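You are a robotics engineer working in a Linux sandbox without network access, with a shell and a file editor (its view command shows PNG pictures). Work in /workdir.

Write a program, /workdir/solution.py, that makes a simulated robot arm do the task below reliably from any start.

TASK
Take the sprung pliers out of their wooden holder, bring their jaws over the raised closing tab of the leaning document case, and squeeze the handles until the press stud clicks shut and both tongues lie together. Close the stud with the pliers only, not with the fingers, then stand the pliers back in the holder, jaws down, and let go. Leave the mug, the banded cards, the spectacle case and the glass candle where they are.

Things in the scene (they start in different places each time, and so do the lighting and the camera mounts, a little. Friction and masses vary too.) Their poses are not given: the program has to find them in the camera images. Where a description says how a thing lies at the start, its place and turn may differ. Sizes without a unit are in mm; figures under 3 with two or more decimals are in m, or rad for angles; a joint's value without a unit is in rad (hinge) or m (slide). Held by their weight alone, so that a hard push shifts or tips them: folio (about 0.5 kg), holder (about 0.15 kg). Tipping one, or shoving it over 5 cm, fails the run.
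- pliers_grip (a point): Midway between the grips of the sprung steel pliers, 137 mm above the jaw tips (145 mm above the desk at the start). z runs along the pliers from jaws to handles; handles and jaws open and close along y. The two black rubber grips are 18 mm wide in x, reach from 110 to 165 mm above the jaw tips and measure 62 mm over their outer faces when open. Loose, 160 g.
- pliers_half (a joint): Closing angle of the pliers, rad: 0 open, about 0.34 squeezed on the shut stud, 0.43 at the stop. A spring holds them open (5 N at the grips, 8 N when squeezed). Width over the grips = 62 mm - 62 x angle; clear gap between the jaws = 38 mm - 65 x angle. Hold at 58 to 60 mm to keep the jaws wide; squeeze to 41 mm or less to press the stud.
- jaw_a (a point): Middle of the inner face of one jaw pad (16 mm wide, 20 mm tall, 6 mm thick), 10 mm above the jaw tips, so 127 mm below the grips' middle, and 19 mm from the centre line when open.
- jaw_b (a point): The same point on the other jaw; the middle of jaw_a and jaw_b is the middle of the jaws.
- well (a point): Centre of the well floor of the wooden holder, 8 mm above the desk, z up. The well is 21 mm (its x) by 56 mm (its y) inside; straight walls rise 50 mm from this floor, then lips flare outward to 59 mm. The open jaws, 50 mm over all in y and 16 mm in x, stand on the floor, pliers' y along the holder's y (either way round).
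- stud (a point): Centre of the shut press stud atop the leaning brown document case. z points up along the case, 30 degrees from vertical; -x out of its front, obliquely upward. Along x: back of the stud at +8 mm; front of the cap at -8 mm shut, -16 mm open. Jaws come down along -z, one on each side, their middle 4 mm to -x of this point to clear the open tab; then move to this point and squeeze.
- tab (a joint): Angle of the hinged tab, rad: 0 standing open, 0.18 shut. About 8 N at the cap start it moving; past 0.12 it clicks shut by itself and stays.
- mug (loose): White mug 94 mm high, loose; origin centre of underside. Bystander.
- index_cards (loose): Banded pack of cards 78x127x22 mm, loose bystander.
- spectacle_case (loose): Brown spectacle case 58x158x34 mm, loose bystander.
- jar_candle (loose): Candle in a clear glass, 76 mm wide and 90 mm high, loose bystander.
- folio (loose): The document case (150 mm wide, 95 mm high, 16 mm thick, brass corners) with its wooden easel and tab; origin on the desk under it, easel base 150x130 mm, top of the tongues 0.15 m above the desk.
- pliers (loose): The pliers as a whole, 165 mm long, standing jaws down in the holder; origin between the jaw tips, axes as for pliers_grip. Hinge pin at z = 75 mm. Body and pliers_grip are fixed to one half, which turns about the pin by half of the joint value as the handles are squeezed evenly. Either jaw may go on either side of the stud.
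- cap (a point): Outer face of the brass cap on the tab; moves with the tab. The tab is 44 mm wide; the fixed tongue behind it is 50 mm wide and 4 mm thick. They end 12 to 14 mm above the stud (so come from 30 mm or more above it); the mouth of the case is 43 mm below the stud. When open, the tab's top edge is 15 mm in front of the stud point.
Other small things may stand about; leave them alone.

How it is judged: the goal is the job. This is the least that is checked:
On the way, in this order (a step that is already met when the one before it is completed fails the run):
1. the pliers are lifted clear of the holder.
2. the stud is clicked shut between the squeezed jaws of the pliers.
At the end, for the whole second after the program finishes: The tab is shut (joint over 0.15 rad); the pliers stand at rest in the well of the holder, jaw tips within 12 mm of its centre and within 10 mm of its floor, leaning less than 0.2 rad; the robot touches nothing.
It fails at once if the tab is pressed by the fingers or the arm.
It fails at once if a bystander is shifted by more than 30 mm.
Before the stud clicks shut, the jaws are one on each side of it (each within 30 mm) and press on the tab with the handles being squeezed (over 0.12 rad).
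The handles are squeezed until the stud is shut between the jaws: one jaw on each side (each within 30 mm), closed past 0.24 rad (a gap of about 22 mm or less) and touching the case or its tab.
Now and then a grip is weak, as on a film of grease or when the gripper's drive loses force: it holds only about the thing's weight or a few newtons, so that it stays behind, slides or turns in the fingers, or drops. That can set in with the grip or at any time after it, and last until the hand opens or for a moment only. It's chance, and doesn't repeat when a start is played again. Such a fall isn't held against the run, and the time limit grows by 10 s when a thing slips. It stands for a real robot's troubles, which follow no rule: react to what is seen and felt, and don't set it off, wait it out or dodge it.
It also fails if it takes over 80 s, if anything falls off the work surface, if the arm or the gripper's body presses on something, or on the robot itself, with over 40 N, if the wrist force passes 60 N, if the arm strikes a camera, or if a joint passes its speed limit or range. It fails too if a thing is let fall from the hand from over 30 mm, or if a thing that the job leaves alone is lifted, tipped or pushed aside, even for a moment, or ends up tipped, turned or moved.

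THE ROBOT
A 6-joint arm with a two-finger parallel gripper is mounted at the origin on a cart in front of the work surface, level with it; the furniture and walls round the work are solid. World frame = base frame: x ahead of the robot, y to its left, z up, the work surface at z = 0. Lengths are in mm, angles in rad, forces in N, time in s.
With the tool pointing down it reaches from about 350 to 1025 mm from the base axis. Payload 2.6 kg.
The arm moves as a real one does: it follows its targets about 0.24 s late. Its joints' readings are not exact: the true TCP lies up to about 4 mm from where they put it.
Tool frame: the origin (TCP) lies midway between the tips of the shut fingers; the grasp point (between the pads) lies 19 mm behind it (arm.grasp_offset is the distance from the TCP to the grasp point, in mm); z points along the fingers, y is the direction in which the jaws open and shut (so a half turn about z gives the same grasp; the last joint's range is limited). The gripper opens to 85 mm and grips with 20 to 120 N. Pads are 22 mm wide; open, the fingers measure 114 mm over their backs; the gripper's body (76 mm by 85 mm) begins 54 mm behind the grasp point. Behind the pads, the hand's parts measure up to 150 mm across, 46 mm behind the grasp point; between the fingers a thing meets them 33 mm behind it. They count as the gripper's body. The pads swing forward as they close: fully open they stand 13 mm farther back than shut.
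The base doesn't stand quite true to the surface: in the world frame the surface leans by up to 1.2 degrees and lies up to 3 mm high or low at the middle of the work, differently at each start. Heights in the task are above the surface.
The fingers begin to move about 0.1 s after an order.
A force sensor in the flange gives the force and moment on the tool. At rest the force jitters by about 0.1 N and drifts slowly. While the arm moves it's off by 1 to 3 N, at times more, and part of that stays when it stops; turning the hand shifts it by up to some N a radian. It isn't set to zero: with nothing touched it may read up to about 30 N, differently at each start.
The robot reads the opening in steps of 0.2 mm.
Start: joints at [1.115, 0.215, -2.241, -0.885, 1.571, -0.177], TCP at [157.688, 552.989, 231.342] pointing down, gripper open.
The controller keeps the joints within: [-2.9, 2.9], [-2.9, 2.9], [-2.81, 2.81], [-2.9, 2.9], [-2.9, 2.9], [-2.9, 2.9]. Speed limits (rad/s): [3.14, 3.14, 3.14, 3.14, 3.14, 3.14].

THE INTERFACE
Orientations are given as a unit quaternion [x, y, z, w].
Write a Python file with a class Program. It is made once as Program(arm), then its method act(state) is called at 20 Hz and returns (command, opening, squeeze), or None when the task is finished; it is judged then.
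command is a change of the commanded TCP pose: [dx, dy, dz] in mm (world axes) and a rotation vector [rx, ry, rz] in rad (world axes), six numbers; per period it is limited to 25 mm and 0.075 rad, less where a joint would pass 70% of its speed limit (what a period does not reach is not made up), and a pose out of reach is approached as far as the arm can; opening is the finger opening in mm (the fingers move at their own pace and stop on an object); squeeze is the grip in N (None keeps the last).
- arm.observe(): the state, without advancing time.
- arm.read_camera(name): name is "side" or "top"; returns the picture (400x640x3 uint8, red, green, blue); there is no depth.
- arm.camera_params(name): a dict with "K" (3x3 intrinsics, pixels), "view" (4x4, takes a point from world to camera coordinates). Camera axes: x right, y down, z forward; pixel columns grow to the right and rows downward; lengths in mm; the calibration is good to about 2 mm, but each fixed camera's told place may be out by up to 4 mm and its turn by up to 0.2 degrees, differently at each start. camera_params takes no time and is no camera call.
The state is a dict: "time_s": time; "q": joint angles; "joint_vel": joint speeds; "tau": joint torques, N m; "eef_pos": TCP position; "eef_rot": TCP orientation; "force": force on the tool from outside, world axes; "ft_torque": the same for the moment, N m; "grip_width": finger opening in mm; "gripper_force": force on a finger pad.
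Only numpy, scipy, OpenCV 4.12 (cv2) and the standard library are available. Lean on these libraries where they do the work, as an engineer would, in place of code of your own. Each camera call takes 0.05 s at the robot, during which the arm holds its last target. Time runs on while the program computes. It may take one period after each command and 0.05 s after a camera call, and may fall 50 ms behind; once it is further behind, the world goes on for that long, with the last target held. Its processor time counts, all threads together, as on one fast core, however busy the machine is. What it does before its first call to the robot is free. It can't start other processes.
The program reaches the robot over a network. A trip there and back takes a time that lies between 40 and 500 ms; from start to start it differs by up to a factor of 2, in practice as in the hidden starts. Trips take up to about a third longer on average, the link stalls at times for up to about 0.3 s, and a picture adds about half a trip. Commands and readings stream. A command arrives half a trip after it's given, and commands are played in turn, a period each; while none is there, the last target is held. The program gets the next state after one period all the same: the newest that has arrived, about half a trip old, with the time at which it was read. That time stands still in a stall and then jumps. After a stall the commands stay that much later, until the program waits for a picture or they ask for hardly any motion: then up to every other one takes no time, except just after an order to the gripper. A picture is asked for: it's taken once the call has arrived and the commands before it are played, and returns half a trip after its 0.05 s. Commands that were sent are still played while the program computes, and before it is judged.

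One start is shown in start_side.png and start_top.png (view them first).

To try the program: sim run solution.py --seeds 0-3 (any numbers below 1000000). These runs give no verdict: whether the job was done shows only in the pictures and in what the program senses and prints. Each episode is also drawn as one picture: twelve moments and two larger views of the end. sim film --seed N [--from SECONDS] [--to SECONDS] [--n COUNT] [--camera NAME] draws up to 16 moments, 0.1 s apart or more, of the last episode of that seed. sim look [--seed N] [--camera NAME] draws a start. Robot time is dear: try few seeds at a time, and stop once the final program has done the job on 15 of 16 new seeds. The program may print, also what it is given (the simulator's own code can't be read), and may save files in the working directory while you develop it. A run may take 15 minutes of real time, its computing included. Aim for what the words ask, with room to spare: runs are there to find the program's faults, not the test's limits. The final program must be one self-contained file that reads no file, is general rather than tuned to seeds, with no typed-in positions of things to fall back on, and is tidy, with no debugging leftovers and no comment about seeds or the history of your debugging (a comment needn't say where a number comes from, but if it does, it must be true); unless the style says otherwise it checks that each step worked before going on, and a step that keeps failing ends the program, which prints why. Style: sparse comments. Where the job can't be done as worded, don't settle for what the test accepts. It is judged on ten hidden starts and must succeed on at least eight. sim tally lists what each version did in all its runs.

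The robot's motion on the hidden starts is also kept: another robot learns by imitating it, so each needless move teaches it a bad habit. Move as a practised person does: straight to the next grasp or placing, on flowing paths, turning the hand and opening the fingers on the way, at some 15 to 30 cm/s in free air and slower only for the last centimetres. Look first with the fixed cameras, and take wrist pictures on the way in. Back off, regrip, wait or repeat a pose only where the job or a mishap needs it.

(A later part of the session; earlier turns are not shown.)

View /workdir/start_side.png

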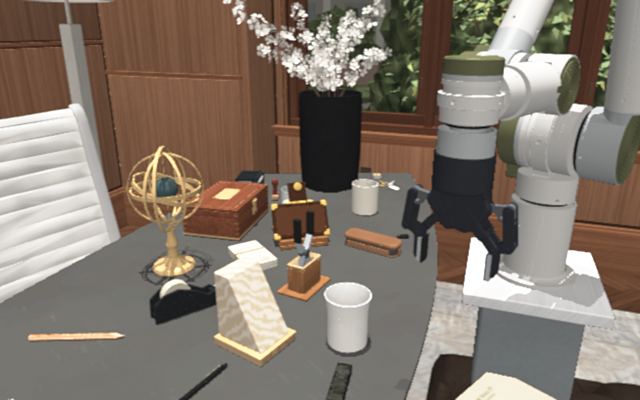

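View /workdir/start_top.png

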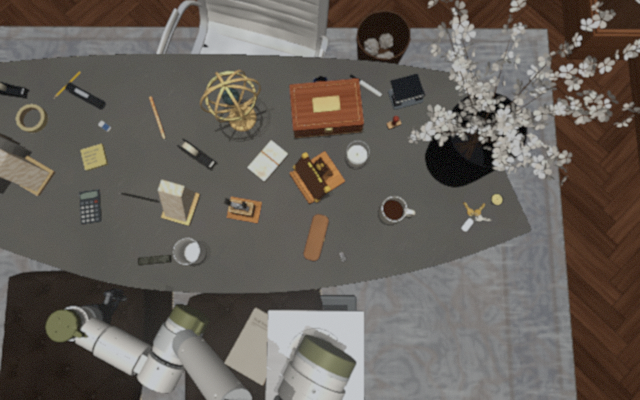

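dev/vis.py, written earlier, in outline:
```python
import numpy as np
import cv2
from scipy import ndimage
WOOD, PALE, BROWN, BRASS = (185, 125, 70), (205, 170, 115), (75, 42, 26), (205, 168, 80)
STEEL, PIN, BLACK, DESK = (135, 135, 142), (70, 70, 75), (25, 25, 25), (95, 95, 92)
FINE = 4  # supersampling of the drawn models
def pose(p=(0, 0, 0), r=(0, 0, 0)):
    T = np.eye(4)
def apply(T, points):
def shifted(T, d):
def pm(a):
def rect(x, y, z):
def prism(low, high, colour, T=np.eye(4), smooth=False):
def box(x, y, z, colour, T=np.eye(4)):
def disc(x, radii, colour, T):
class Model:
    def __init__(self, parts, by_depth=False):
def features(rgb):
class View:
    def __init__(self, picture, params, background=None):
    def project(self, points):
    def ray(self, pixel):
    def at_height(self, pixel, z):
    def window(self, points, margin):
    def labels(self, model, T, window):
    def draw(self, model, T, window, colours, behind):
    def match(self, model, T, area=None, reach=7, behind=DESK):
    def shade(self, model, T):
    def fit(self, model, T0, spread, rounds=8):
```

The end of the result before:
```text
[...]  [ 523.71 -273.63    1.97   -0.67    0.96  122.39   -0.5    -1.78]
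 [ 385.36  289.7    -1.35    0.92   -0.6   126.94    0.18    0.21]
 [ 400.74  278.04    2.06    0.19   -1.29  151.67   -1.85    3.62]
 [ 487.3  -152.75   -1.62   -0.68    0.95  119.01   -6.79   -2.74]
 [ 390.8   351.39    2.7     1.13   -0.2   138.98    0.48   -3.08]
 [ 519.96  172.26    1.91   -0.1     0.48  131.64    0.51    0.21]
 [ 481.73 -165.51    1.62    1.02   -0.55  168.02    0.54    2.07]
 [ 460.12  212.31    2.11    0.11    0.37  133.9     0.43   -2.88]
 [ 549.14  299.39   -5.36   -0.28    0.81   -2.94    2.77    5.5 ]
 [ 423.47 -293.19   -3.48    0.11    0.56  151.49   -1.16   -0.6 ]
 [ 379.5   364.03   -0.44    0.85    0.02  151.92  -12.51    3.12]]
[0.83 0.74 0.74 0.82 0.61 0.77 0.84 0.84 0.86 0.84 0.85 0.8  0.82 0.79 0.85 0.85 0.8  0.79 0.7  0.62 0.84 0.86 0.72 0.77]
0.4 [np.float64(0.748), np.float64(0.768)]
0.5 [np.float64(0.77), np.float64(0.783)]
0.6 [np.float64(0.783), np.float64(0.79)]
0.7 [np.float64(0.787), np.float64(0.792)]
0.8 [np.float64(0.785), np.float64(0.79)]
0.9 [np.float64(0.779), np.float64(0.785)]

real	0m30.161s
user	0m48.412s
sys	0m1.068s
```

```bash
cd /workdir; python3 - <<'E'
v=open('dev/vis.py').read()
f=open('dev/fitgeo2.py').read()
geo=f[f.index('FG='):f.index('def load')]
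open('dev/exp1.py','w').write(v+geo+'''
import pickle,time
from scipy.spatial.transform import Rotation as Rot
def tri(views,pts,z=None):
    A=np.zeros((3,3));b=np.zeros(3)
    for v,p in zip(views,pts):
        d=p-v.eye;d/=np.linalg.norm(d);M=np.eye(3)-np.outer(d,d);A+=M;b+=M@p
    if z: A[2,2]+=2;b[2]+=2*z
    return np.linalg.solve(A,b)
def rv(R): return Rot.from_matrix(R).as_rotvec()
class Program:
    def __init__(s,arm): s.arm=arm;s.g=s.run();s.log=[];s.pics=[];s.open=85;s.sq=40;s.tag=''
    def act(s,st):
        s.st=st
        T=next(s.g,None)
        if T is None:
            n='/workdir/data/e_%d.pkl'%(time.time()*1000);pickle.dump((s.log,s.pics),open(n,'wb'));print(n);return None
        c=np.r_[(T-s.cmd)[:3,3],rv(T[:3,:3]@s.cmd[:3,:3].T)];s.cmd=T
        s.log.append(dict(st,cmd=T,open=s.open,tag=s.tag));return c,s.open,s.sq
    def look(s,tag):
        o=[]
        for c in('top','side'):
            im=s.arm.read_camera(c);p=s.arm.camera_params(c);s.pics.append((tag,c,im,p,s.arm.observe()));o.append(View(im,p))
        return o
    def move(s,T,dur,via=()):
        P=[s.cmd[:3,3],*via,T[:3,3]];R0=s.cmd[:3,:3];r=rv(T[:3,:3]@R0.T);n=int(dur*20)
        for i in range(1,n+1):
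            u=i/n;u=u*u*(3-2*u);Q=np.array(P)
            while len(Q)>1:Q=Q[:-1]*(1-u)+Q[1:]*u
            X=pose(Q[0],r*u);X[:3,:3]=X[:3,:3]@R0;yield X
    def wait(s,t):
        for i in range(int(t*20)): yield s.cmd
    def run(s):
        s.cmd=pose(s.st['eef_pos'],Rot.from_quat(s.st['eef_rot']).as_rotvec())
        yield from s.wait(.3)
        vs=s.look('start');out=[]
        for m,p,z in((holder(HG),(0,0,145),145),(folio(FG),(19.6,0,136),138)):
            sc,T=search(vs[0],m,0);T,q=vs[0].fit(m,T,(8,8,3,.012,.012,.2));_,Ts=vs[1].match(m,T);Ts,q=vs[1].fit(m,Ts,(5,5,5,.012,.012,.03))
            out.append(pose(tri(vs,[apply(T,p),apply(Ts,p)],z),(0,0,np.arctan2(T[1,0],T[0,0]))))
        G,S=out;S=S@pose(r=(0,np.pi/6,0));print(G,S)
        near=lambda T,ref:min((T,T@pose(r=(0,0,np.pi))),key=lambda X:np.linalg.norm(rv(X[:3,:3]@ref[:3,:3].T)))
        G=near(G@pose((0,0,3-18.7),(np.pi,0,0)),s.cmd);up=np.array([0,0,1.])
        s.tag='go';yield from s.move(shifted(G,up*70),3.5,[G[:3,3]+up*130]);yield from s.wait(.6);s.look('pre')
        s.tag='down';yield from s.move(G,1);yield from s.wait(1)
        s.tag='close';s.open=59;yield from s.wait(1.5);s.look('grip')
        H=lambda x,z:near(S@pose((x,0,z+130-18.7))@pose(r=(0,0,np.pi/2))@pose(r=(np.pi,0,0)),G)
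        s.tag='lift';yield from s.move(shifted(G,up*80),1.2)
        s.tag='carry';yield from s.move(H(-4,40),3,[G[:3,3]+up*200,H(-4,110)[:3,3]]);yield from s.wait(1);s.look('hover')
        s.tag='in';yield from s.move(H(-4,0),2);yield from s.wait(1);s.look('in')
        s.tag='sq'
        for w in range(59,35,-1):
            s.open=w;yield from s.move(H(np.interp(w,(41,48),(0,-4)),0),.1)
        yield from s.wait(1);s.look('sq')
        s.tag='rel';s.open=59;yield from s.wait(1)
        s.tag='out';yield from s.move(H(0,40),1);yield from s.wait(.6);s.look('out')
        s.tag='back';yield from s.move(shifted(G,up*80),3,[H(0,110)[:3,3],G[:3,3]+up*200]);yield from s.wait(.6);s.look('above')
        s.tag='put';yield from s.move(G,2);yield from s.wait(1);s.open=85;yield from s.wait(1)
        s.tag='off';yield from s.move(shifted(G,up*80),1);yield from s.wait(.5);s.look('end')
''')
E
sim run dev/exp1.py --seeds 5-6; ls pics
```

```text
seed 5: ran (39.82 s, 1.12 s of it while the program computed)
  peaks (forces smoothed over 0.04 s; joint_speed as a share of its limit): {'wrist_N': 10.01, 'joint_speed': 0.44}
  printed:
    [[ -0.74711539  -0.66469436   0.         390.32869539]
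     [  0.66469436  -0.74711539   0.         347.58316139]
     [  0.           0.           1.         146.78698525]
     [  0.           0.           0.           1.        ]] [[ 3.80167235e-01  8.98497170e-01  2.19489655e-01  4.79120829e+02]
     [-7.78121375e-01  4.38979311e-01 -4.49248585e-01 -7.19716158e+01]
     [-5.00000000e-01  0.00000000e+00  8.66025404e-01  1.37425161e+02]
     [ 0.00000000e+00  0.00000000e+00  0.00000000e+00  1.00000000e+00]]
    /workdir/data/e_1799221591248.pkl
seed 6: ran (41.78 s, 1.0 s of it while the program computed)
  peaks (forces smoothed over 0.04 s; joint_speed as a share of its limit): {'wrist_N': 9.61, 'joint_speed': 0.35}
  printed:
    [[ -0.66390104  -0.74782044   0.         520.74090087]
     [  0.74782044  -0.66390104   0.         171.55975229]
     [  0.           0.           1.         145.405146  ]
     [  0.           0.           0.           1.        ]] [[ 3.62832102e-01  9.08003573e-01  2.09481211e-01  5.34984219e+02]
     [-7.86354161e-01  4.18962423e-01 -4.54001786e-01 -1.82216624e+02]
     [-5.00000000e-01  0.00000000e+00  8.66025404e-01  1.38281680e+02]
     [ 0.00000000e+00  0.00000000e+00  0.00000000e+00  1.00000000e+00]]
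    /workdir/data/e_1799221592706.pkl
seed 5 drawn, picture: /workdir/pics/film_14_5.png
seed 6 drawn, picture: /workdir/pics/film_14_6.png
2 run
Gf.png
Gh.png
S.png
T.png
Z.png
film_14_5.png
film_14_6.png
look_1.png
look_2.png
part_0_3.png
```

```bash
cd /workdir; cat > dev/show1.py <<'E'
import sys,pickle;sys.path.insert(0,'dev')
from vis import *
from scipy.spatial.transform import Rotation as Rot
np.set_printoptions(precision=1,suppress=True,linewidth=200)
log,pics=pickle.load(open(sys.argv[1],'rb'))
f0=log[0]['force']
for i,l in enumerate(log):
    R=Rot.from_quat(l['eef_rot']).as_matrix()
    if i%(3 if l['tag'] in('close','sq','rel') else 8)==0: print('%.2f'%l['time_s'],l['tag'],l['cmd'][:3,3],l['eef_pos']-l['cmd'][:3,3],1000*Rot.from_matrix(R@l['cmd'][:3,:3].T).as_rotvec(),'F',(l['force']-f0)@R,l['open'],'%.1f %.1f'%(l['grip_width'],l['gripper_force']))
E
python3 dev/show1.py data/e_1799221591248.pkl
cat > dev/show2.py <<'E'
import sys,pickle;sys.path.insert(0,'dev')
from vis import *
rows=[]
for f in sys.argv[1:]:
    log,pics=pickle.load(open(f,'rb'))
    for c in('top','side'):
        r=[]
        for tag,cc,im,p,st in pics:
            if cc==c and tag in('hover','in','sq','out'):
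                if tag=='hover':
                    from scipy.spatial.transform import Rotation as Rot
                    u,v=View(im,p).project(st['eef_pos']+Rot.from_quat(st['eef_rot']).apply([0,0,110])).astype(int)
                r.append(cv2.resize(im[v-45:v+45,u-45:u+45],(400,400),interpolation=cv2.INTER_CUBIC))
        rows.append(np.hstack(r))
cv2.imwrite('pics/A.png',np.vstack(rows)[...,::-1])
E
python3 dev/show2.py data/e_*.pkl
```

View /workdir/pics/film_14_6.png

View /workdir/pics/A.png

```text
0.00  [155.9 549.3 227.6] [0. 0. 0.] [-0. -0. -0.] F [0. 0. 0.] 85 85.4 0.0
2.23 go [158.4 547.2 227.9] [-2.5  2.1 -0.4] [-0.1 -0.  -6.1] F [-0.2  0.2  0.1] 85 85.0 0.0
2.62 go [185.9 523.4 231.6] [-30.   25.8  -4. ] [ -0.7  -0.1 -74.5] F [-0.   0.2  0. ] 85 85.0 0.0
3.04 go [233.1 482.9 236.7] [-57.9  56.3  -2. ] [   9.5   -4.3 -160.2] F [-0.1  0.1  0.8] 85 85.0 0.0
3.42 go [285.6 437.7 239.5] [-72.1  70.3   0.8] [  13.    -5.9 -232.5] F [-0.7 -2.1  0.1] 85 85.0 0.0
3.84 go [331.7 398.  237.7] [-63.   63.7   8. ] [  15.    -8.2 -260.1] F [-1.  -0.7  1.1] 85 85.0 0.0
4.23 go [364.6 369.8 230.6] [-47.7  49.5  14.9] [  11.5   -6.  -271.4] F [-0.6 -0.4 -1. ] 85 85.0 0.0
4.65 go [382.6 354.2 219.7] [-26.   29.9  23.4] [  12.6   -6.9 -242.4] F [-0.  -0.1  0.5] 85 85.0 0.0
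5.05 go [389.3 348.5 208.6] [-8.9 15.  24.9] [  11.4   -5.5 -193.3] F [ 0.6 -1.5  0.4] 85 85.0 0.0
5.45 go [390.3 347.6 201.7] [ 0.9  6.6 20.4] [  10.8   -4.6 -116.1] F [-0.5 -1.7  0.9] 85 85.0 0.0
5.84 go [390.3 347.6 201.1] [2.2 4.  8.3] [  8.6   3.4 -29.7] F [-0.4 -2.  -0.9] 85 85.0 0.0
6.26 down [390.3 347.6 200.6] [1.9 3.7 4.6] [ 8.1  6.  -1.4] F [-0.7 -1.8 -0.2] 85 85.0 0.0
7.30 down [390.3 347.6 171.3] [ 2.   3.8 33. ] [ 8.4  5.8 -0.1] F [-0.7 -2.1 -0.5] 85 85.0 0.0
7.68 down [390.3 347.6 135.3] [ 2.1  3.9 49.3] [ 8.3  6.1 -0. ] F [ 0.3 -2.6 -0.1] 85 85.0 0.0
8.09 down [390.3 347.6 131.1] [ 1.9  3.7 15.3] [ 7.   8.2 -0.1] F [-1.1 -1.7 -0.4] 85 85.0 0.0
8.47 down [390.3 347.6 131.1] [2.1 3.8 4.6] [ 8.3  5.9 -0. ] F [-0.5 -1.7 -0.5] 85 85.0 0.0
8.92 close [390.3 347.6 131.1] [1.9 3.7 3.9] [ 8.2  6.1 -0. ] F [-0.6 -1.9 -0.5] 59 85.0 0.0
9.09 close [390.3 347.6 131.1] [1.8 3.7 3.8] [ 8.2  6.3 -0. ] F [-0.3 -2.  -0.3] 59 85.0 0.0
9.23 close [390.3 347.6 131.1] [1.9 3.7 3.8] [ 8.2  6.2 -0. ] F [-0.4 -2.1 -0.5] 59 79.5 0.0
9.28 close [390.3 347.6 131.1] [1.8 3.7 3.8] [ 8.1  6.3 -0. ] F [-0.5 -2.  -0.3] 59 72.8 0.0
9.54 close [390.3 347.6 131.1] [2.8 4.2 5. ] [10.   2.6 -0. ] F [-0.4 -4.2 -8.6] 59 59.2 5.9
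9.70 close [390.3 347.6 131.1] [2.8 4.2 5. ] [10.1  2.6  0. ] F [-0.3 -4.  -8.9] 59 59.2 6.0
9.85 close [390.3 347.6 131.1] [2.8 4.2 5. ] [10.   2.6 -0. ] F [-0.3 -4.  -9.5] 59 59.2 6.0
9.95 close [390.3 347.6 131.1] [2.9 4.2 5. ] [10.   2.6 -0. ] F [-0.6 -4.  -9.4] 59 59.2 6.0
10.14 close [390.3 347.6 131.1] [2.9 4.2 5. ] [10.   2.6 -0.1] F [-0.5 -4.  -8.9] 59 59.2 6.0
10.28 close [390.3 347.6 131.1] [2.9 4.2 5. ] [10.   2.6 -0. ] F [-0.7 -4.1 -9.3] 59 59.2 6.0
11.12 lift [390.3 347.6 134.5] [2.8 4.2 1.6] [10.   2.6 -0. ] F [-0.4 -4.1 -9. ] 59 59.2 6.0
11.52 lift [390.3 347.6 166.1] [  2.6   4.1 -30. ] [ 9.8  3.6 -0.2] F [-0.6 -1.5 -5.5] 59 59.2 6.0
11.95 lift [390.3 347.6 202.1] [  0.7   3.  -38.2] [ 6.9  8.3 -0.1] F [-0.5 -2.3  2.2] 59 59.0 3.7
12.34 carry [390.4 347.5 213.7] [  0.6   3.1 -16.2] [ 3.5  8.  -8.4] F [ 0.1 -2.   1. ] 59 59.0 3.7
12.72 carry [393.3 336.2 240.2] [ -1.6  14.8 -25.8] [-39.3  14.3 -97.3] F [-0.7 -1.8  1.5] 59 59.0 3.7
13.14 carry [409.4 274.6 277. ] [-14.2  69.3 -38.6] [ -84.8   19.4 -193.5] F [ 0.8 -1.7  2.2] 59 59.0 3.7
13.54 carry [442.  149.5 303.6] [-31.6 145.7 -27.3] [-114.5   21.9 -253.5] F [ 0.7 -2.8  0. ] 59 59.0 3.7
13.92 carry [479.2   3.4 310. ] [-44.3 190.4  -9. ] [-142.4   30.3 -293.9] F [-1.  -5.4  0.6] 59 59.0 3.7
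14.32 carry [ 504.6 -100.5  298.6] [-36.3 269.5  15.1] [-203.    27.  -430.8] F [-0.  -3.9  0.6] 59 59.0 3.7
14.73 carry [ 512.  -136.7  280.8] [-16.4 323.1  23.8] [-252.2   23.2 -557.6] F [-0.3 -3.3  0.3] 59 59.0 3.7
15.12 carry [ 510.8 -136.9  270.6] [ -6.2 355.3  20.2] [-248.    11.  -581.1] F [ 0.1 -4.5  0.3] 59 59.0 3.7
15.54 carry [ 510.8 -136.8  270.5] [-11.7 383.    4.7] [-222.7    9.6 -538.7] F [ 0.7 -4.4  1. ] 59 59.0 3.7
15.95 carry [ 510.8 -136.8  270.5] [-12.5 387.3   2.9] [-218.1    8.2 -532.2] F [ 0.6 -4.6  0.6] 59 59.0 3.7
16.97 in [ 510.7 -136.5  269.9] [-12.5 387.3   3.2] [-218.     8.5 -531.7] F [ 0.1 -4.6  0.3] 59 59.0 3.7
17.38 in [ 509.2 -133.5  264. ] [-11.1 384.5   8.7] [-217.8    7.9 -531.3] F [ 0.4 -4.3  0.2] 59 59.0 3.7
17.73 in [ 506.7 -128.5  254.4] [ -9.7 381.6  14.2] [-217.6    7.6 -529.7] F [-0.  -4.5  0.6] 59 59.0 3.7
18.18 in [ 504.2 -123.3  244.4] [ -9.5 381.3  15. ] [-217.6    8.6 -531.4] F [ 0.6 -4.1 -0.1] 59 59.0 3.7
18.58 in [ 502.4 -119.6  237.3] [-10.3 382.9  11.9] [-217.3    8.9 -531.6] F [-0.3 -4.7  0.5] 59 59.0 3.7
18.98 in [ 502.  -118.9  235.8] [-12.  386.2   5.7] [-217.1    9.  -531.6] F [ 0.  -4.3  0.2] 59 59.0 3.7
19.37 in [ 502.  -118.9  235.8] [-12.6 387.7   3. ] [-216.9    8.9 -531.6] F [ 0.  -4.4 -0. ] 59 59.0 3.7
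19.78 in [ 502.  -118.9  235.8] [-12.7 387.6   2.7] [-217.6    8.6 -531.7] F [-0.2 -4.7  0.3] 59 59.0 3.7
20.67 sq [ 502.  -118.9  235.8] [-12.7 387.5   2.6] [-218.3    8.4 -531.8] F [ 0.4 -4.6  0.5] 58 59.0 3.7
20.79 sq [ 502.  -118.9  235.8] [-12.7 387.5   2.6] [-218.2    8.4 -531.8] F [ 0.1 -4.4  0.1] 57 59.0 3.7
20.97 sq [ 502.  -118.9  235.8] [-12.7 387.5   2.6] [-218.2    8.3 -531.7] F [ 0.3 -4.3  0.3] 55 59.0 3.7
21.12 sq [ 502.  -118.9  235.8] [-12.7 387.5   2.6] [-218.3    8.3 -531.7] F [ 0.2 -4.2  0.2] 54 57.1 5.7
21.23 sq [ 502.  -118.9  235.8] [-12.7 387.5   2.6] [-218.2    8.3 -531.7] F [-0.1 -4.7  0.1] 52 56.2 6.2
21.41 sq [ 502.  -118.9  235.8] [-12.7 387.5   2.6] [-218.3    8.4 -531.8] F [-0.2 -4.5  0. ] 51 54.2 6.7
21.56 sq [ 502.  -118.9  235.8] [-12.7 387.5   2.6] [-218.3    8.4 -531.8] F [ 0.1 -4.2  0.1] 49 53.1 6.9
21.72 sq [ 502.  -118.9  235.8] [-12.7 387.5   2.6] [-218.2    8.4 -531.8] F [ 0.1 -4.4 -0. ] 48 51.2 7.3
21.86 sq [ 502.4 -119.5  235.4] [-13.  388.1   3.1] [-218.3    8.4 -531.8] F [ 0.  -4.5 -0.2] 46 50.2 7.5
22.02 sq [ 502.7 -120.2  235. ] [-13.3 388.8   3.5] [-218.2    8.3 -531.8] F [-0.3 -4.4  0.2] 45 48.1 7.8
22.15 sq [ 503.  -120.9  234.5] [-13.7 389.5   3.9] [-218.3    8.4 -531.7] F [ 0.  -4.  -0.4] 43 47.2 8.0
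22.32 sq [ 503.3 -121.5  234.1] [-13.9 390.1   4. ] [-218.4    8.6 -531.8] F [ 0.2 -4.3  0.3] 42 45.3 8.3
22.47 sq [ 503.6 -122.   233.8] [-14.3 390.6   3.7] [-218.7    9.3 -531.6] F [ 0.1 -4.3  0.6] 40 44.1 8.5
22.62 sq [ 503.6 -122.   233.8] [-14.2 390.3   3.3] [-218.6    8.9 -530.4] F [ 0.7 -4.3  0.3] 39 42.2 8.8
22.76 sq [ 503.6 -122.   233.8] [-13.5 389.    3. ] [-218.6    8.6 -530.9] F [-0.1 -4.4  0.2] 37 41.3 9.0
22.93 sq [ 503.6 -122.   233.8] [-12.8 387.9   2.8] [-218.5    8.3 -531.7] F [ 0.5 -4.4  0.5] 36 39.2 9.3
23.02 sq [ 503.6 -122.   233.8] [-12.7 387.7   2.8] [-218.4    8.2 -531.9] F [ 0.1 -4.4  0.8] 36 38.2 9.4
23.21 sq [ 503.6 -122.   233.8] [-12.7 387.4   2.6] [-218.6    8.4 -531.9] F [ 0.5 -4.3  0.8] 36 36.5 18.3
23.37 sq [ 503.6 -122.   233.8] [-12.8 387.4   2.5] [-218.6    8.5 -531.8] F [ 0.6 -4.4  0.4] 36 36.3 18.4
23.52 sq [ 503.6 -122.   233.8] [-12.8 387.4   2.5] [-218.6    8.6 -531.9] F [ 0.4 -4.1  0.6] 36 36.3 18.4
23.67 sq [ 503.6 -122.   233.8] [-12.8 387.4   2.5] [-218.6    8.5 -531.8] F [ 0.4 -4.5  0.6] 36 36.3 18.4
23.80 sq [ 503.6 -122.   233.8] [-12.8 387.4   2.5] [-218.6    8.5 -531.8] F [ 0.3 -4.4  0.4] 36 36.3 18.4
23.98 rel [ 503.6 -122.   233.8] [-12.8 387.4   2.5] [-218.6    8.5 -531.8] F [ 0.4 -4.3  0.6] 59 36.3 18.4
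24.82 rel [ 503.6 -122.   233.8] [-12.8 387.4   2.5] [-218.6    8.5 -531.8] F [ 0.2 -4.5  0.4] 59 36.3 18.4
24.95 rel [ 503.6 -122.   233.8] [-12.9 387.4   2.5] [-218.6    8.6 -531.8] F [ 0.4 -4.4  0.4] 59 36.3 18.4
25.12 rel [ 503.6 -122.   233.8] [-12.8 387.4   2.5] [-218.6    8.5 -531.8] F [ 0.5 -4.2  0.1] 59 56.9 5.6
25.27 rel [ 503.6 -122.   233.8] [-12.9 387.4   2.4] [-218.6    8.6 -531.8] F [ 0.5 -4.3  0.5] 59 59.0 3.7
25.40 rel [ 503.6 -122.   233.8] [-12.9 387.4   2.4] [-218.6    8.6 -531.8] F [ 0.6 -4.8  0.5] 59 59.0 3.7
25.57 rel [ 503.6 -122.   233.8] [-12.8 387.4   2.5] [-218.6    8.6 -531.8] F [ 0.3 -4.7  0.4] 59 59.0 3.7
25.97 out [ 506.  -127.   243.6] [-15.3 392.4  -7.3] [-218.6    8.6 -531.8] F [ 0.3 -4.6  0.3] 59 59.0 3.7
26.36 out [ 511.  -137.1  263. ] [-20.  398.4 -22.9] [-221.2   13.5 -531.1] F [ 0.2 -3.7  1.4] 59 59.0 3.7
26.77 out [ 512.3 -139.9  268.5] [-14.9 392.1  -5.9] [-218.1    8.  -532.2] F [ 0.7 -4.6  0.8] 59 59.0 3.7
27.17 out [ 512.3 -139.9  268.5] [-13.2 389.3   2. ] [-218.4    8.8 -533.7] F [ 0.2 -4.7  0.8] 59 59.0 3.7
28.31 back [ 513.4 -141.2  275.1] [-14.  390.4  -3.9] [-198.3    5.  -490.2] F [ 0.1 -4.8  1.1] 59 59.0 3.7
28.71 back [ 509.5 -118.4  292.3] [ -8.5 365.  -17.3] [-148.1   -4.4 -381.4] F [ 0.5 -5.5  1.1] 59 59.0 3.7
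29.11 back [488.4 -30.9 307. ] [ 10.9 290.7 -16.9] [-112.5  -14.1 -293.4] F [-0.2 -5.5  1.9] 59 59.0 3.7
29.51 back [452.2 110.9 306.3] [ 32.2 217.1   4.1] [ -95.4  -25.5 -245.4] F [-0.5 -1.9  1.5] 59 59.0 3.7
29.93 back [416.6 247.9 284.9] [ 35.6 214.6  29.7] [-105.5  -22.8 -247.5] F [-0.5 -3.9  0.1] 59 59.0 3.7
30.31 back [395.8 326.9 249.3] [ 21.2 272.2  49.3] [-127.6  -18.8 -272.7] F [-0.7 -1.7  0.4] 59 59.0 3.7
30.73 back [390.5 347.  218. ] [ -1.3 352.   44.4] [-178.6  -12.  -357.7] F [0.5 0.9 1. ] 59 59.0 3.7
31.12 back [390.3 347.6 211.1] [-10.  382.7  20.2] [-231.4   -6.7 -456.4] F [ 0.9 -1.2  1.3] 59 59.0 3.7
31.52 back [390.3 347.6 211.1] [-12.3 388.4   4. ] [-260.    -5.4 -509.7] F [-0.1 -0.2  1.4] 59 59.0 3.7
32.54 put [390.3 347.6 204.6] [-12.8 389.    9.1] [-262.1   -4.6 -514.1] F [ 0.3 -0.3  1.5] 59 59.0 3.7
32.97 put [390.3 347.6 185.8] [-12.7 389.5  25.2] [-262.2   -3.9 -514.2] F [0.7 0.1 1.2] 59 59.0 3.7
33.37 put [390.3 347.6 162.2] [-12.9 389.2  31.6] [-261.8   -4.  -514.2] F [ 0.1 -0.7  1.4] 59 59.0 3.7
33.77 put [390.3 347.6 141.4] [-12.9 389.1  29.4] [-262.    -4.  -514.2] F [-0.5 -0.1  1.4] 59 59.0 3.7
34.13 put [390.3 347.6 131.2] [-12.9 389.1  19.4] [-262.    -4.  -514.2] F [0.5 0.1 1.2] 59 59.0 3.7
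34.53 put [390.3 347.6 131.1] [-12.9 389.1   6.6] [-262.    -4.  -514.3] F [ 0.7 -0.1  1.3] 59 59.0 3.7
34.95 put [390.3 347.6 131.1] [-12.6 390.2   4.6] [-258.2   -4.8 -514.2] F [ 0.1 -2.2 -5.8] 59 59.0 5.2
35.38 put [390.3 347.6 131.1] [-12.6 390.3   4.6] [-258.    -4.8 -514.2] F [ 0.3 -2.4 -5.8] 85 59.0 5.2
35.73 put [390.3 347.6 131.1] [-13.3 388.6   1.4] [-263.3   -3.6 -514.1] F [ 0.6 -0.6 -0.3] 85 81.7 0.0
36.17 put [390.3 347.6 131.1] [-13.1 388.6   1.5] [-263.3   -3.7 -514.2] F [ 0.4 -0.1  0.6] 85 85.0 0.0
36.57 off [390.3 347.6 153.6] [-13.1 388.6 -21. ] [-263.2   -3.7 -514.2] F [ 0.5 -0.3  0.3] 85 85.0 0.0
36.95 off [390.3 347.6 198.6] [-14.8 386.2 -58.1] [-272.4   -0.7 -513.5] F [ 0.3 -0.8  1.5] 85 85.0 0.0
37.19 off [390.3 347.6 211.1] [-13.  389.  -38.6] [-262.3   -3.9 -514.2] F [ 0.1 -0.8 -0. ] 85 85.0 0.0
```

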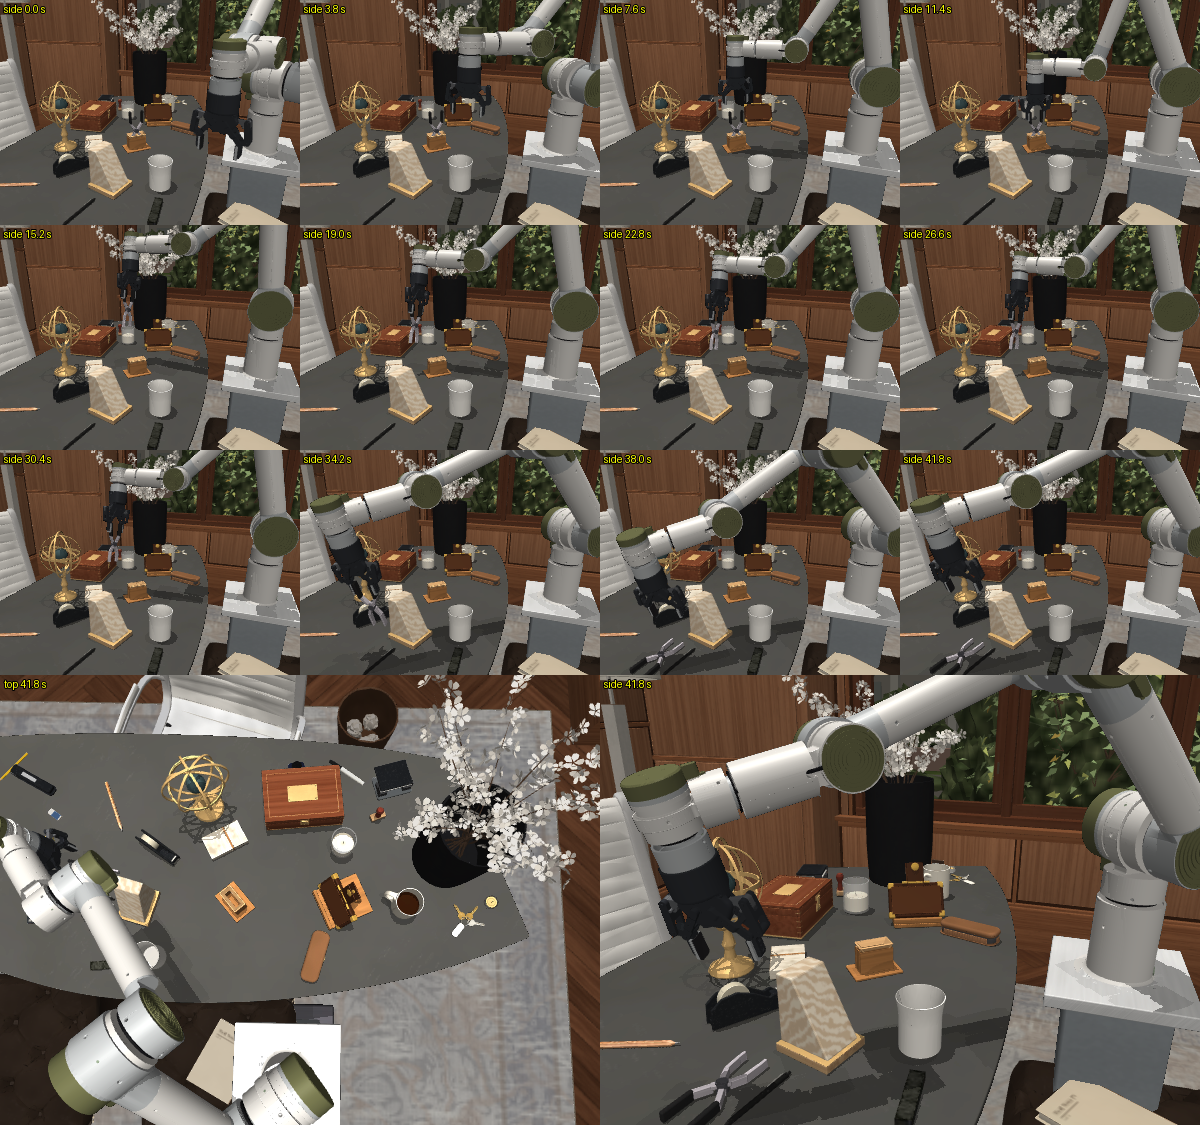

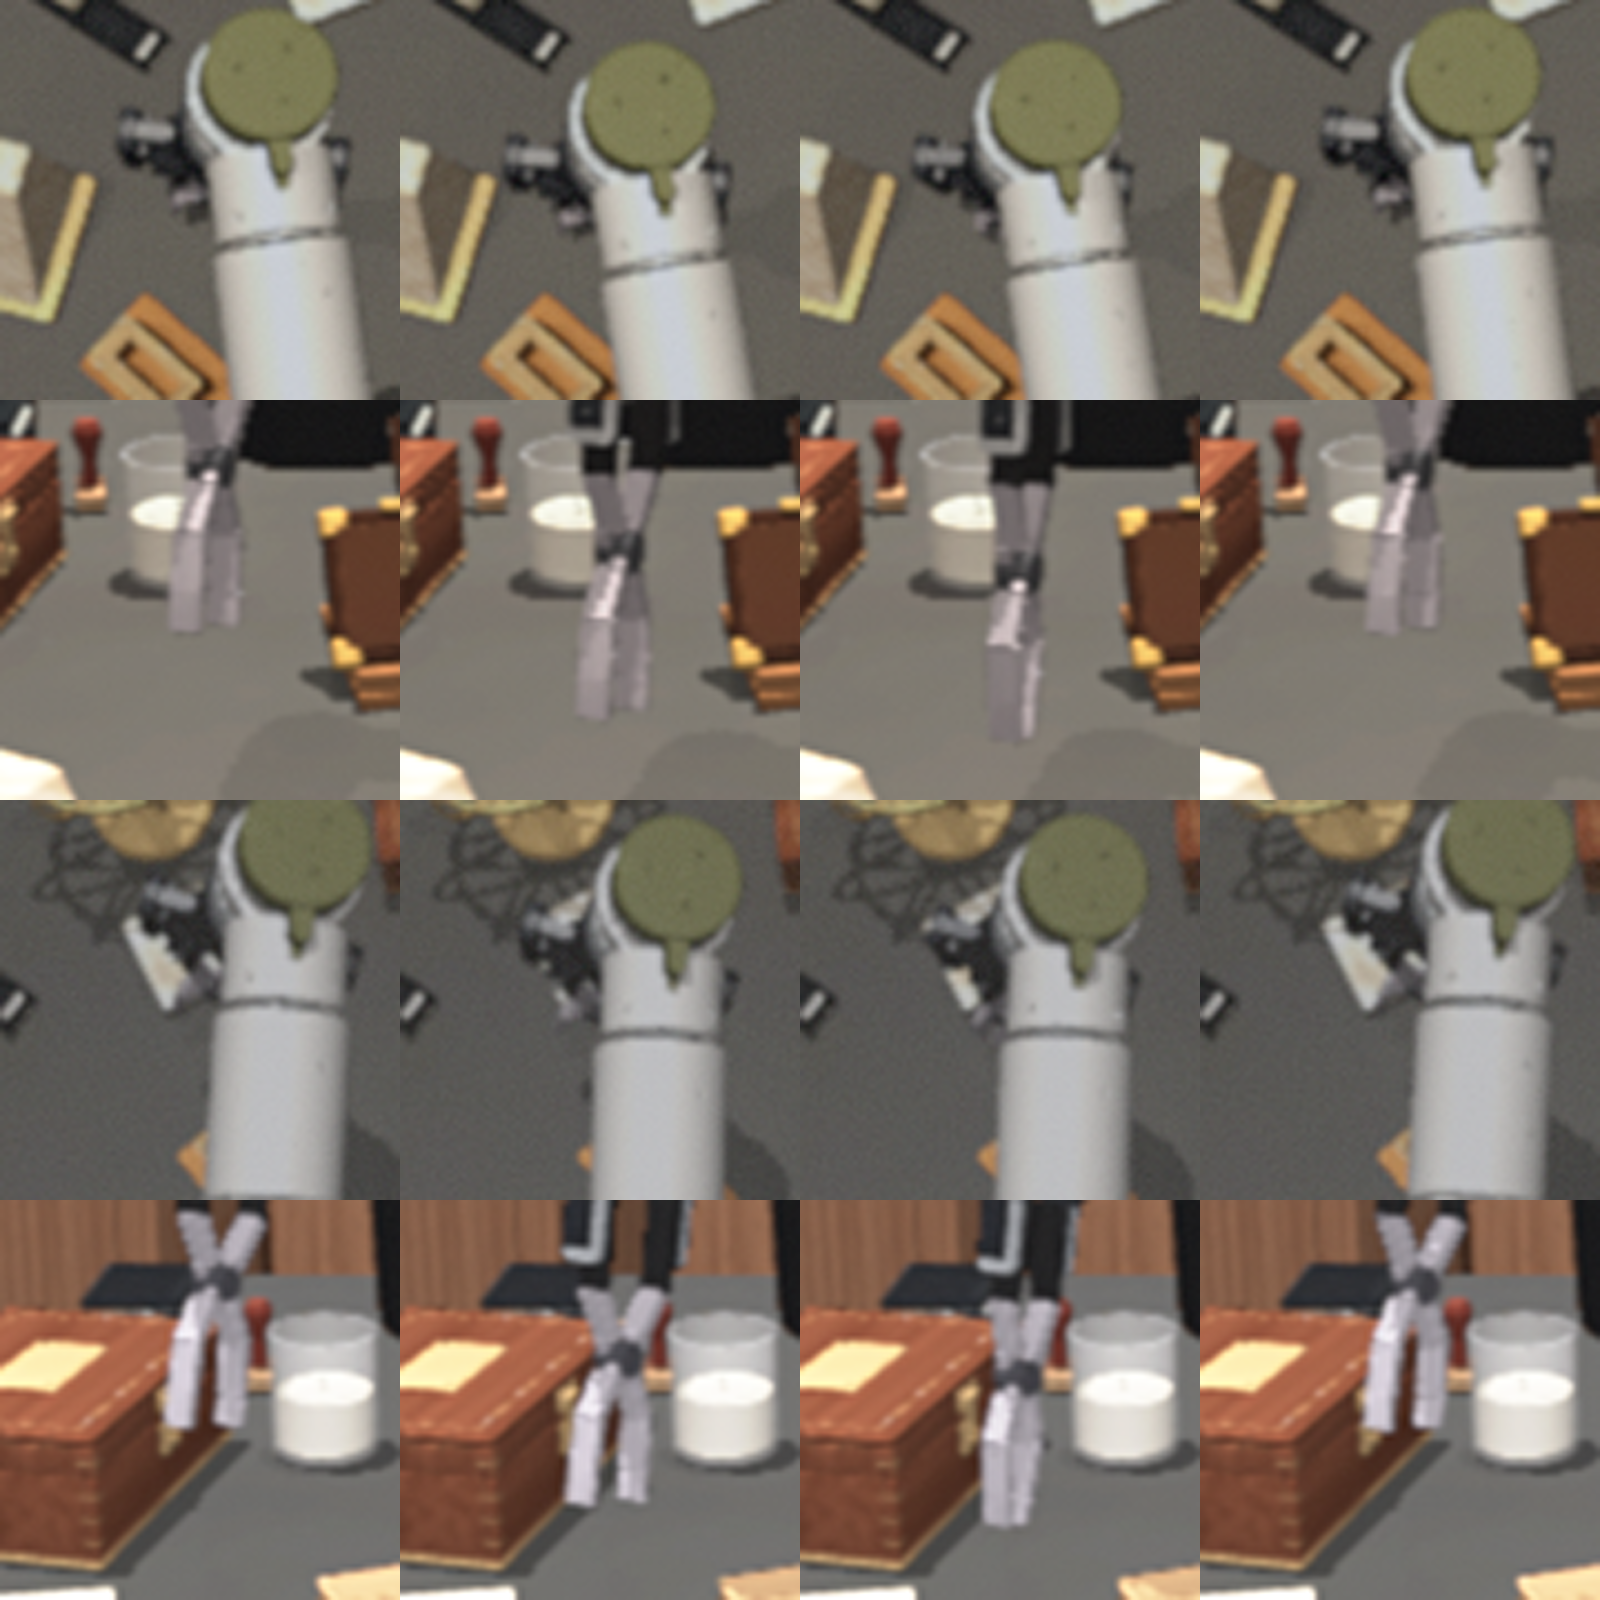

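```bash
cd /workdir; cat > dev/kin.py <<'E'
import sys,pickle,glob;sys.path.insert(0,'dev')
from vis import *
from scipy.spatial.transform import Rotation as Rot
from scipy.optimize import least_squares
np.set_printoptions(precision=3,suppress=True,linewidth=200)
L=[]
for f in sorted(glob.glob('data/e_*')):
    log,pics=pickle.load(open(f,'rb'));L+=log[::5]
    for l in log[::8]:
        if l['tag'] in('carry','back','go'):print(l['tag'],l['q'],l['joint_vel'],l['eef_pos'])
# product of exponentials about start
def fk(p,q):
    T=np.eye(4)
    for i in range(6):
        w=p[i*6:i*6+3];w=w/np.linalg.norm(w);c=p[i*6+3:i*6+6];E=pose(r=w*q[i]);E[:3,3]=c-E[:3,:3]@c;T=T@E
    return T@pose(p[36:39],p[39:42])
def res(p):
    r=[]
    for l in L:
        T=fk(p,l['q']);r+=[T[:3,3]-l['eef_pos'],300*cv2.Rodrigues(T[:3,:3]@Rot.from_quat(l['eef_rot']).as_matrix().T)[0].ravel()]
    return np.concatenate(r+[1e-4*p])
best=None
for s in((1,-1,1,1,1),(1,-1,-1,1,1),(-1,1,1,1,-1),(1,1,1,-1,1)):
    p=np.r_[0,0,1,0,0,0, 0,s[0],0,0,0,200, 0,s[1],0,0,0,700, 0,s[2],0,0,0,1100, 0,0,s[3],0,100,0, 0,s[4],0,0,0,1300, 0,300,1300,1,0,0.]
    r=least_squares(res,p,max_nfev=40,x_scale='jac');print(r.cost)
    if best is None or r.cost<best.cost:best=r
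    if r.cost<50:break
print(best.x.reshape(-1,6),np.std(best.fun))
E
python3 dev/kin.py
```

```text
go [ 1.116  0.215 -2.247 -0.881  1.571 -0.177] [-0.001  0.    -0.001  0.    -0.    -0.001] [155.869 549.3   227.596]
go [ 1.115  0.215 -2.247 -0.881  1.571 -0.178] [-0.001 -0.009 -0.002  0.003 -0.002  0.   ] [155.881 549.262 227.647]
go [ 1.077  0.193 -2.26  -0.884  1.571 -0.259] [-0.178 -0.092 -0.092 -0.002 -0.001 -0.36 ] [175.173 539.151 234.613]
go [ 0.988  0.149 -2.298 -0.884  1.571 -0.445] [-0.288 -0.122 -0.107  0.002  0.    -0.61 ] [213.424 508.012 240.338]
go [ 0.853  0.104 -2.337 -0.881  1.571 -0.741] [-0.331 -0.082 -0.07   0.007 -0.001 -0.756] [268.681 461.739 245.727]
go [ 0.729  0.086 -2.356 -0.881  1.572 -1.043] [-0.29  -0.009 -0.033  0.001  0.004 -0.762] [316.843 419.214 245.467]
go [ 0.626  0.089 -2.365 -0.895  1.574 -1.343] [-0.199  0.053 -0.019 -0.062  0.004 -0.665] [356.62  384.134 243.159]
go [ 0.566  0.117 -2.372 -0.929  1.576 -1.581] [-0.103  0.08  -0.019 -0.099  0.003 -0.515] [380.354 363.475 233.51 ]
go [ 0.539  0.15  -2.381 -0.969  1.577 -1.753] [-0.037  0.078 -0.023 -0.098  0.002 -0.344] [391.251 354.201 222.142]
go [ 0.532  0.181 -2.39  -1.002  1.58  -1.852] [-0.005  0.063 -0.018 -0.061  0.006 -0.16 ] [392.505 351.56  209.355]
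carry [ 0.532  0.21  -2.404 -1.041  1.581 -1.883] [ 0.002 -0.219  0.076  0.292 -0.002 -0.001] [390.983 350.581 197.499]
carry [ 0.531  0.164 -2.385 -0.977  1.583 -1.888] [-0.014 -0.067  0.014  0.075  0.019 -0.075] [391.71  350.964 214.384]
carry [ 0.502  0.098 -2.384 -0.931  1.613 -1.992] [-0.165 -0.259 -0.002  0.164  0.124 -0.46 ] [395.277 343.916 238.442]
carry [ 0.367 -0.041 -2.402 -0.831  1.684 -2.282] [-0.542 -0.414 -0.059  0.368  0.231 -1.009] [410.311 295.228 276.311]
carry [ 0.1   -0.178 -2.399 -0.644  1.774 -2.741] [-0.654 -0.185  0.153  0.451  0.177 -1.059] [434.929 193.836 300.981]
carry [ 0.024 -0.144 -2.326 -0.592  1.808 -2.892] [-0.003  0.248  0.141 -0.018  0.035 -0.055] [468.384 168.953 313.707]
carry [ 0.048 -0.05  -2.292 -0.668  1.828 -2.899] [ 0.104  0.211  0.02  -0.238  0.067 -0.003] [495.636 186.382 304.58 ]
carry [ 0.096  0.023 -2.295 -0.766  1.858 -2.899] [ 0.133  0.166 -0.065 -0.236  0.079 -0.   ] [504.675 218.438 290.82 ]
carry [ 0.139  0.072 -2.314 -0.84   1.882 -2.899] [ 0.051  0.053 -0.021 -0.082  0.027 -0.001] [499.137 246.189 275.122]
carry [ 0.146  0.079 -2.317 -0.852  1.886 -2.899] [ 0.003  0.003 -0.002 -0.003  0.001  0.001] [498.305 250.441 273.365]
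back [ 0.143  0.085 -2.318 -0.859  1.886 -2.9  ] [-0.    -0.001  0.001 -0.    -0.002 -0.   ] [499.425 249.191 271.146]
back [ 0.143  0.076 -2.314 -0.852  1.873 -2.87 ] [ 0.012 -0.046  0.031  0.037 -0.095  0.215] [500.922 246.511 275.033]
back [ 0.194  0.056 -2.29  -0.836  1.814 -2.703] [ 0.255 -0.027  0.096  0.034 -0.211  0.642] [499.283 259.87  290.05 ]
back [ 0.364  0.07  -2.216 -0.812  1.707 -2.352] [ 0.587  0.165  0.307  0.132 -0.31   1.087] [484.399 327.96  310.417]
back [ 0.635  0.202 -2.005 -0.698  1.581 -1.859] [ 0.645  0.461  0.702  0.43  -0.259  1.197] [452.128 462.543 314.564]
back [ 0.843  0.407 -1.694 -0.496  1.51  -1.438] [ 0.419  0.568  0.862  0.577 -0.112  0.964] [417.006 599.079 298.535]
back [ 0.96   0.621 -1.378 -0.282  1.487 -1.112] [ 0.157  0.417  0.584  0.408 -0.012  0.594] [389.213 699.009 262.432]
back [ 0.991  0.728 -1.238 -0.181  1.486 -0.956] [ 0.03   0.184  0.202  0.158 -0.003  0.284] [380.367 730.243 231.269]
back [ 0.998  0.766 -1.199 -0.15   1.486 -0.894] [ 0.005  0.019  0.024  0.017 -0.001  0.041] [378.053 735.965 215.06 ]
go [ 1.116  0.215 -2.241 -0.881  1.571 -0.177] [-0.001  0.001  0.001 -0.001  0.001 -0.   ] [157.114 552.018 230.253]
go [ 1.115  0.213 -2.241 -0.88   1.571 -0.18 ] [-0.035 -0.034  0.002 -0.001 -0.    -0.101] [157.56  551.927 231.015]
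go [ 1.042  0.171 -2.288 -0.889  1.571 -0.293] [-0.315 -0.173 -0.186 -0.016 -0.001 -0.49 ] [187.576 522.858 234.365]
go [ 0.874  0.094 -2.366 -0.892  1.571 -0.556] [-0.492 -0.182 -0.172  0.002 -0.    -0.775] [250.959 457.877 239.086]
go [ 0.681  0.043 -2.412 -0.892  1.571 -0.864] [-0.579 -0.087 -0.075 -0.    -0.    -0.941] [318.825 388.854 243.134]
go [ 0.44   0.036 -2.419 -0.892  1.571 -1.277] [-0.491  0.069  0.031  0.005  0.001 -0.914] [399.464 300.337 243.369]
go [ 0.285  0.082 -2.388 -0.902  1.571 -1.591] [-0.326  0.152  0.098 -0.053 -0.001 -0.747] [455.503 239.351 237.663]
go [ 0.185  0.145 -2.353 -0.929  1.571 -1.859] [-0.16   0.144  0.06  -0.079 -0.    -0.535] [496.003 196.221 227.568]
go [ 0.143  0.196 -2.339 -0.965  1.571 -2.039] [-0.053  0.098  0.008 -0.085 -0.    -0.334] [514.45  176.766 215.516]
go [ 0.133  0.23  -2.337 -0.994  1.574 -2.131] [-0.009  0.07   0.001 -0.062  0.004 -0.164] [520.258 172.915 205.262]
carry [ 0.132  0.306 -2.359 -1.09   1.575 -2.165] [-0.    -0.233  0.072  0.289  0.002  0.001] [520.789 172.505 177.297]
carry [ 0.132  0.227 -2.333 -0.988  1.575 -2.165] [ 0.001 -0.084  0.033  0.12  -0.002  0.   ] [521.59  172.661 207.2  ]
carry [ 0.122  0.191 -2.324 -0.946  1.591 -2.212] [-0.068 -0.155  0.026  0.156  0.091 -0.28 ] [521.275 171.135 220.335]
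carry [ 0.06   0.109 -2.31  -0.856  1.645 -2.398] [-0.281 -0.255  0.056  0.317  0.19  -0.705] [524.04  150.905 250.67 ]
carry [-0.108  0.018 -2.262 -0.69   1.73  -2.764] [-0.438 -0.122  0.217  0.442  0.175 -0.878] [533.888  81.932 285.875]
carry [-0.152  0.013 -2.211 -0.625  1.755 -2.868] [-0.044  0.007  0.278  0.21   0.082 -0.245] [546.376  63.358 300.985]
carry [-0.127  0.113 -2.082 -0.591  1.789 -2.899] [ 0.075  0.166  0.103 -0.066  0.058 -0.002] [594.637  78.332 307.128]
carry [-0.089  0.178 -2.059 -0.645  1.817 -2.899] [ 0.121  0.149  0.009 -0.171  0.078  0.   ] [614.072 105.439 295.565]
carry [-0.037  0.228 -2.062 -0.715  1.848 -2.899] [ 0.108  0.095 -0.051 -0.128  0.062  0.001] [620.839 143.479 280.81 ]
carry [-0.016  0.246 -2.072 -0.743  1.86  -2.899] [ 0.014  0.01  -0.006 -0.024  0.009  0.001] [618.654 159.845 272.284]
back [-0.016  0.253 -2.072 -0.75   1.861 -2.9  ] [ 0.002  0.001  0.     0.002  0.    -0.   ] [619.78  159.652 269.431]
back [-0.016  0.251 -2.071 -0.749  1.857 -2.891] [-0.    -0.021  0.014  0.012 -0.05   0.136] [620.107 158.643 270.706]
back [ 0.013  0.231 -2.055 -0.742  1.8   -2.729] [ 0.165 -0.041  0.058  0.013 -0.185  0.561] [622.469 163.943 286.475]
back [ 0.106  0.226 -2.022 -0.732  1.721 -2.478] [ 0.349 -0.     0.135  0.063 -0.247  0.822] [619.997 203.647 301.268]
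back [ 0.302  0.273 -1.909 -0.667  1.603 -2.055] [ 0.493  0.216  0.375  0.257 -0.258  1.028] [610.406 304.444 313.585]
back [ 0.506  0.408 -1.691 -0.511  1.508 -1.612] [ 0.446  0.416  0.644  0.476 -0.18   1.048] [596.112 429.402 302.665]
back [ 0.629  0.557 -1.468 -0.345  1.465 -1.286] [ 0.252  0.409  0.582  0.437 -0.072  0.791] [584.149 519.335 276.711]
back [ 0.693  0.701 -1.28  -0.2    1.449 -1.019] [ 0.056  0.215  0.238  0.19  -0.012  0.394] [576.238 572.865 234.975]
back [ 0.702  0.748 -1.234 -0.162  1.446 -0.932] [ 0.014  0.066  0.051  0.044 -0.006  0.115] [574.663 580.429 213.951]
31063255.986764252
30959215.330679465
265262.61053135834
11487273.442208257
[[   -0.025    -0.015     0.652    72.165     9.707  -643.519]
 [    0.495    -0.1       0.42   1933.51   -217.249   966.168]
 [   -0.136     0.234    -0.112   849.325  -933.42    108.604]
 [    0.052    -0.503     0.295   707.062 -1271.278   426.401]
 [    0.096    -0.14     -0.03    859.902   692.676  -297.814]
 [   -0.043    -0.008     0.162   871.958  -147.94   1225.412]
 [ 1230.361   -99.913  -166.985    -0.525     1.15      5.114]] 18.548581747954774
```

```bash
cd /workdir; mkdir -p data/old; mv data/e_* data/old; python3 - <<'E'
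s=open('dev/exp1.py').read()
s=s.replace("s.cmd=pose(s.st['eef_pos'],Rot.from_quat(s.st['eef_rot']).as_rotvec())","s.cmd=pose((157.688,552.989,231.342),(0,0,1.292))@pose(r=(np.pi,0,0))")
s=s.replace("G=near(G@pose((0,0,3-18.7),(np.pi,0,0)),s.cmd)","G=near(G@pose((0,0,3-18.7),(np.pi,0,0)),pose(r=(0,0,-.3))@pose(r=(np.pi,0,0)))")
s=s.replace("@pose(r=(np.pi,0,0)),G)","@pose(r=(np.pi,0,0)),pose(r=(0,0,.5))@pose(r=(np.pi,0,0)))")
s=s.replace(";print(G,S)","")
s=s.replace("yield from s.wait(1);s.look('hover')","yield from s.wait(1);s.look('hover')\n        if np.linalg.norm(s.st['eef_pos']-s.cmd[:3,3])>10: return")
open('dev/exp1.py','w').write(s)
E
sim run dev/exp1.py --seeds 3,6 ; ls data
```

```text
seed 3: ran (40.84 s, 1.09 s of it while the program computed)
  peaks (forces smoothed over 0.04 s; joint_speed as a share of its limit): {'wrist_N': 10.43, 'joint_speed': 0.4}
  printed:
    /workdir/data/e_1799221845049.pkl
seed 6: ran (41.63 s, 0.97 s of it while the program computed)
  peaks (forces smoothed over 0.04 s; joint_speed as a share of its limit): {'wrist_N': 8.59, 'joint_speed': 0.41}
  printed:
    /workdir/data/e_1799221846409.pkl
seed 3 drawn, picture: /workdir/pics/film_16_3.png
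seed 6 drawn, picture: /workdir/pics/film_16_6.png
2 run
e_1799221845049.pkl
e_1799221846409.pkl
geo_f.pkl
geo_h.pkl
old
s0.pkl
s1.pkl
s10.pkl
s11.pkl
s2.pkl
s3.pkl
s4.pkl
s5.pkl
s6.pkl
s7.pkl
s8.pkl
s9.pkl
```

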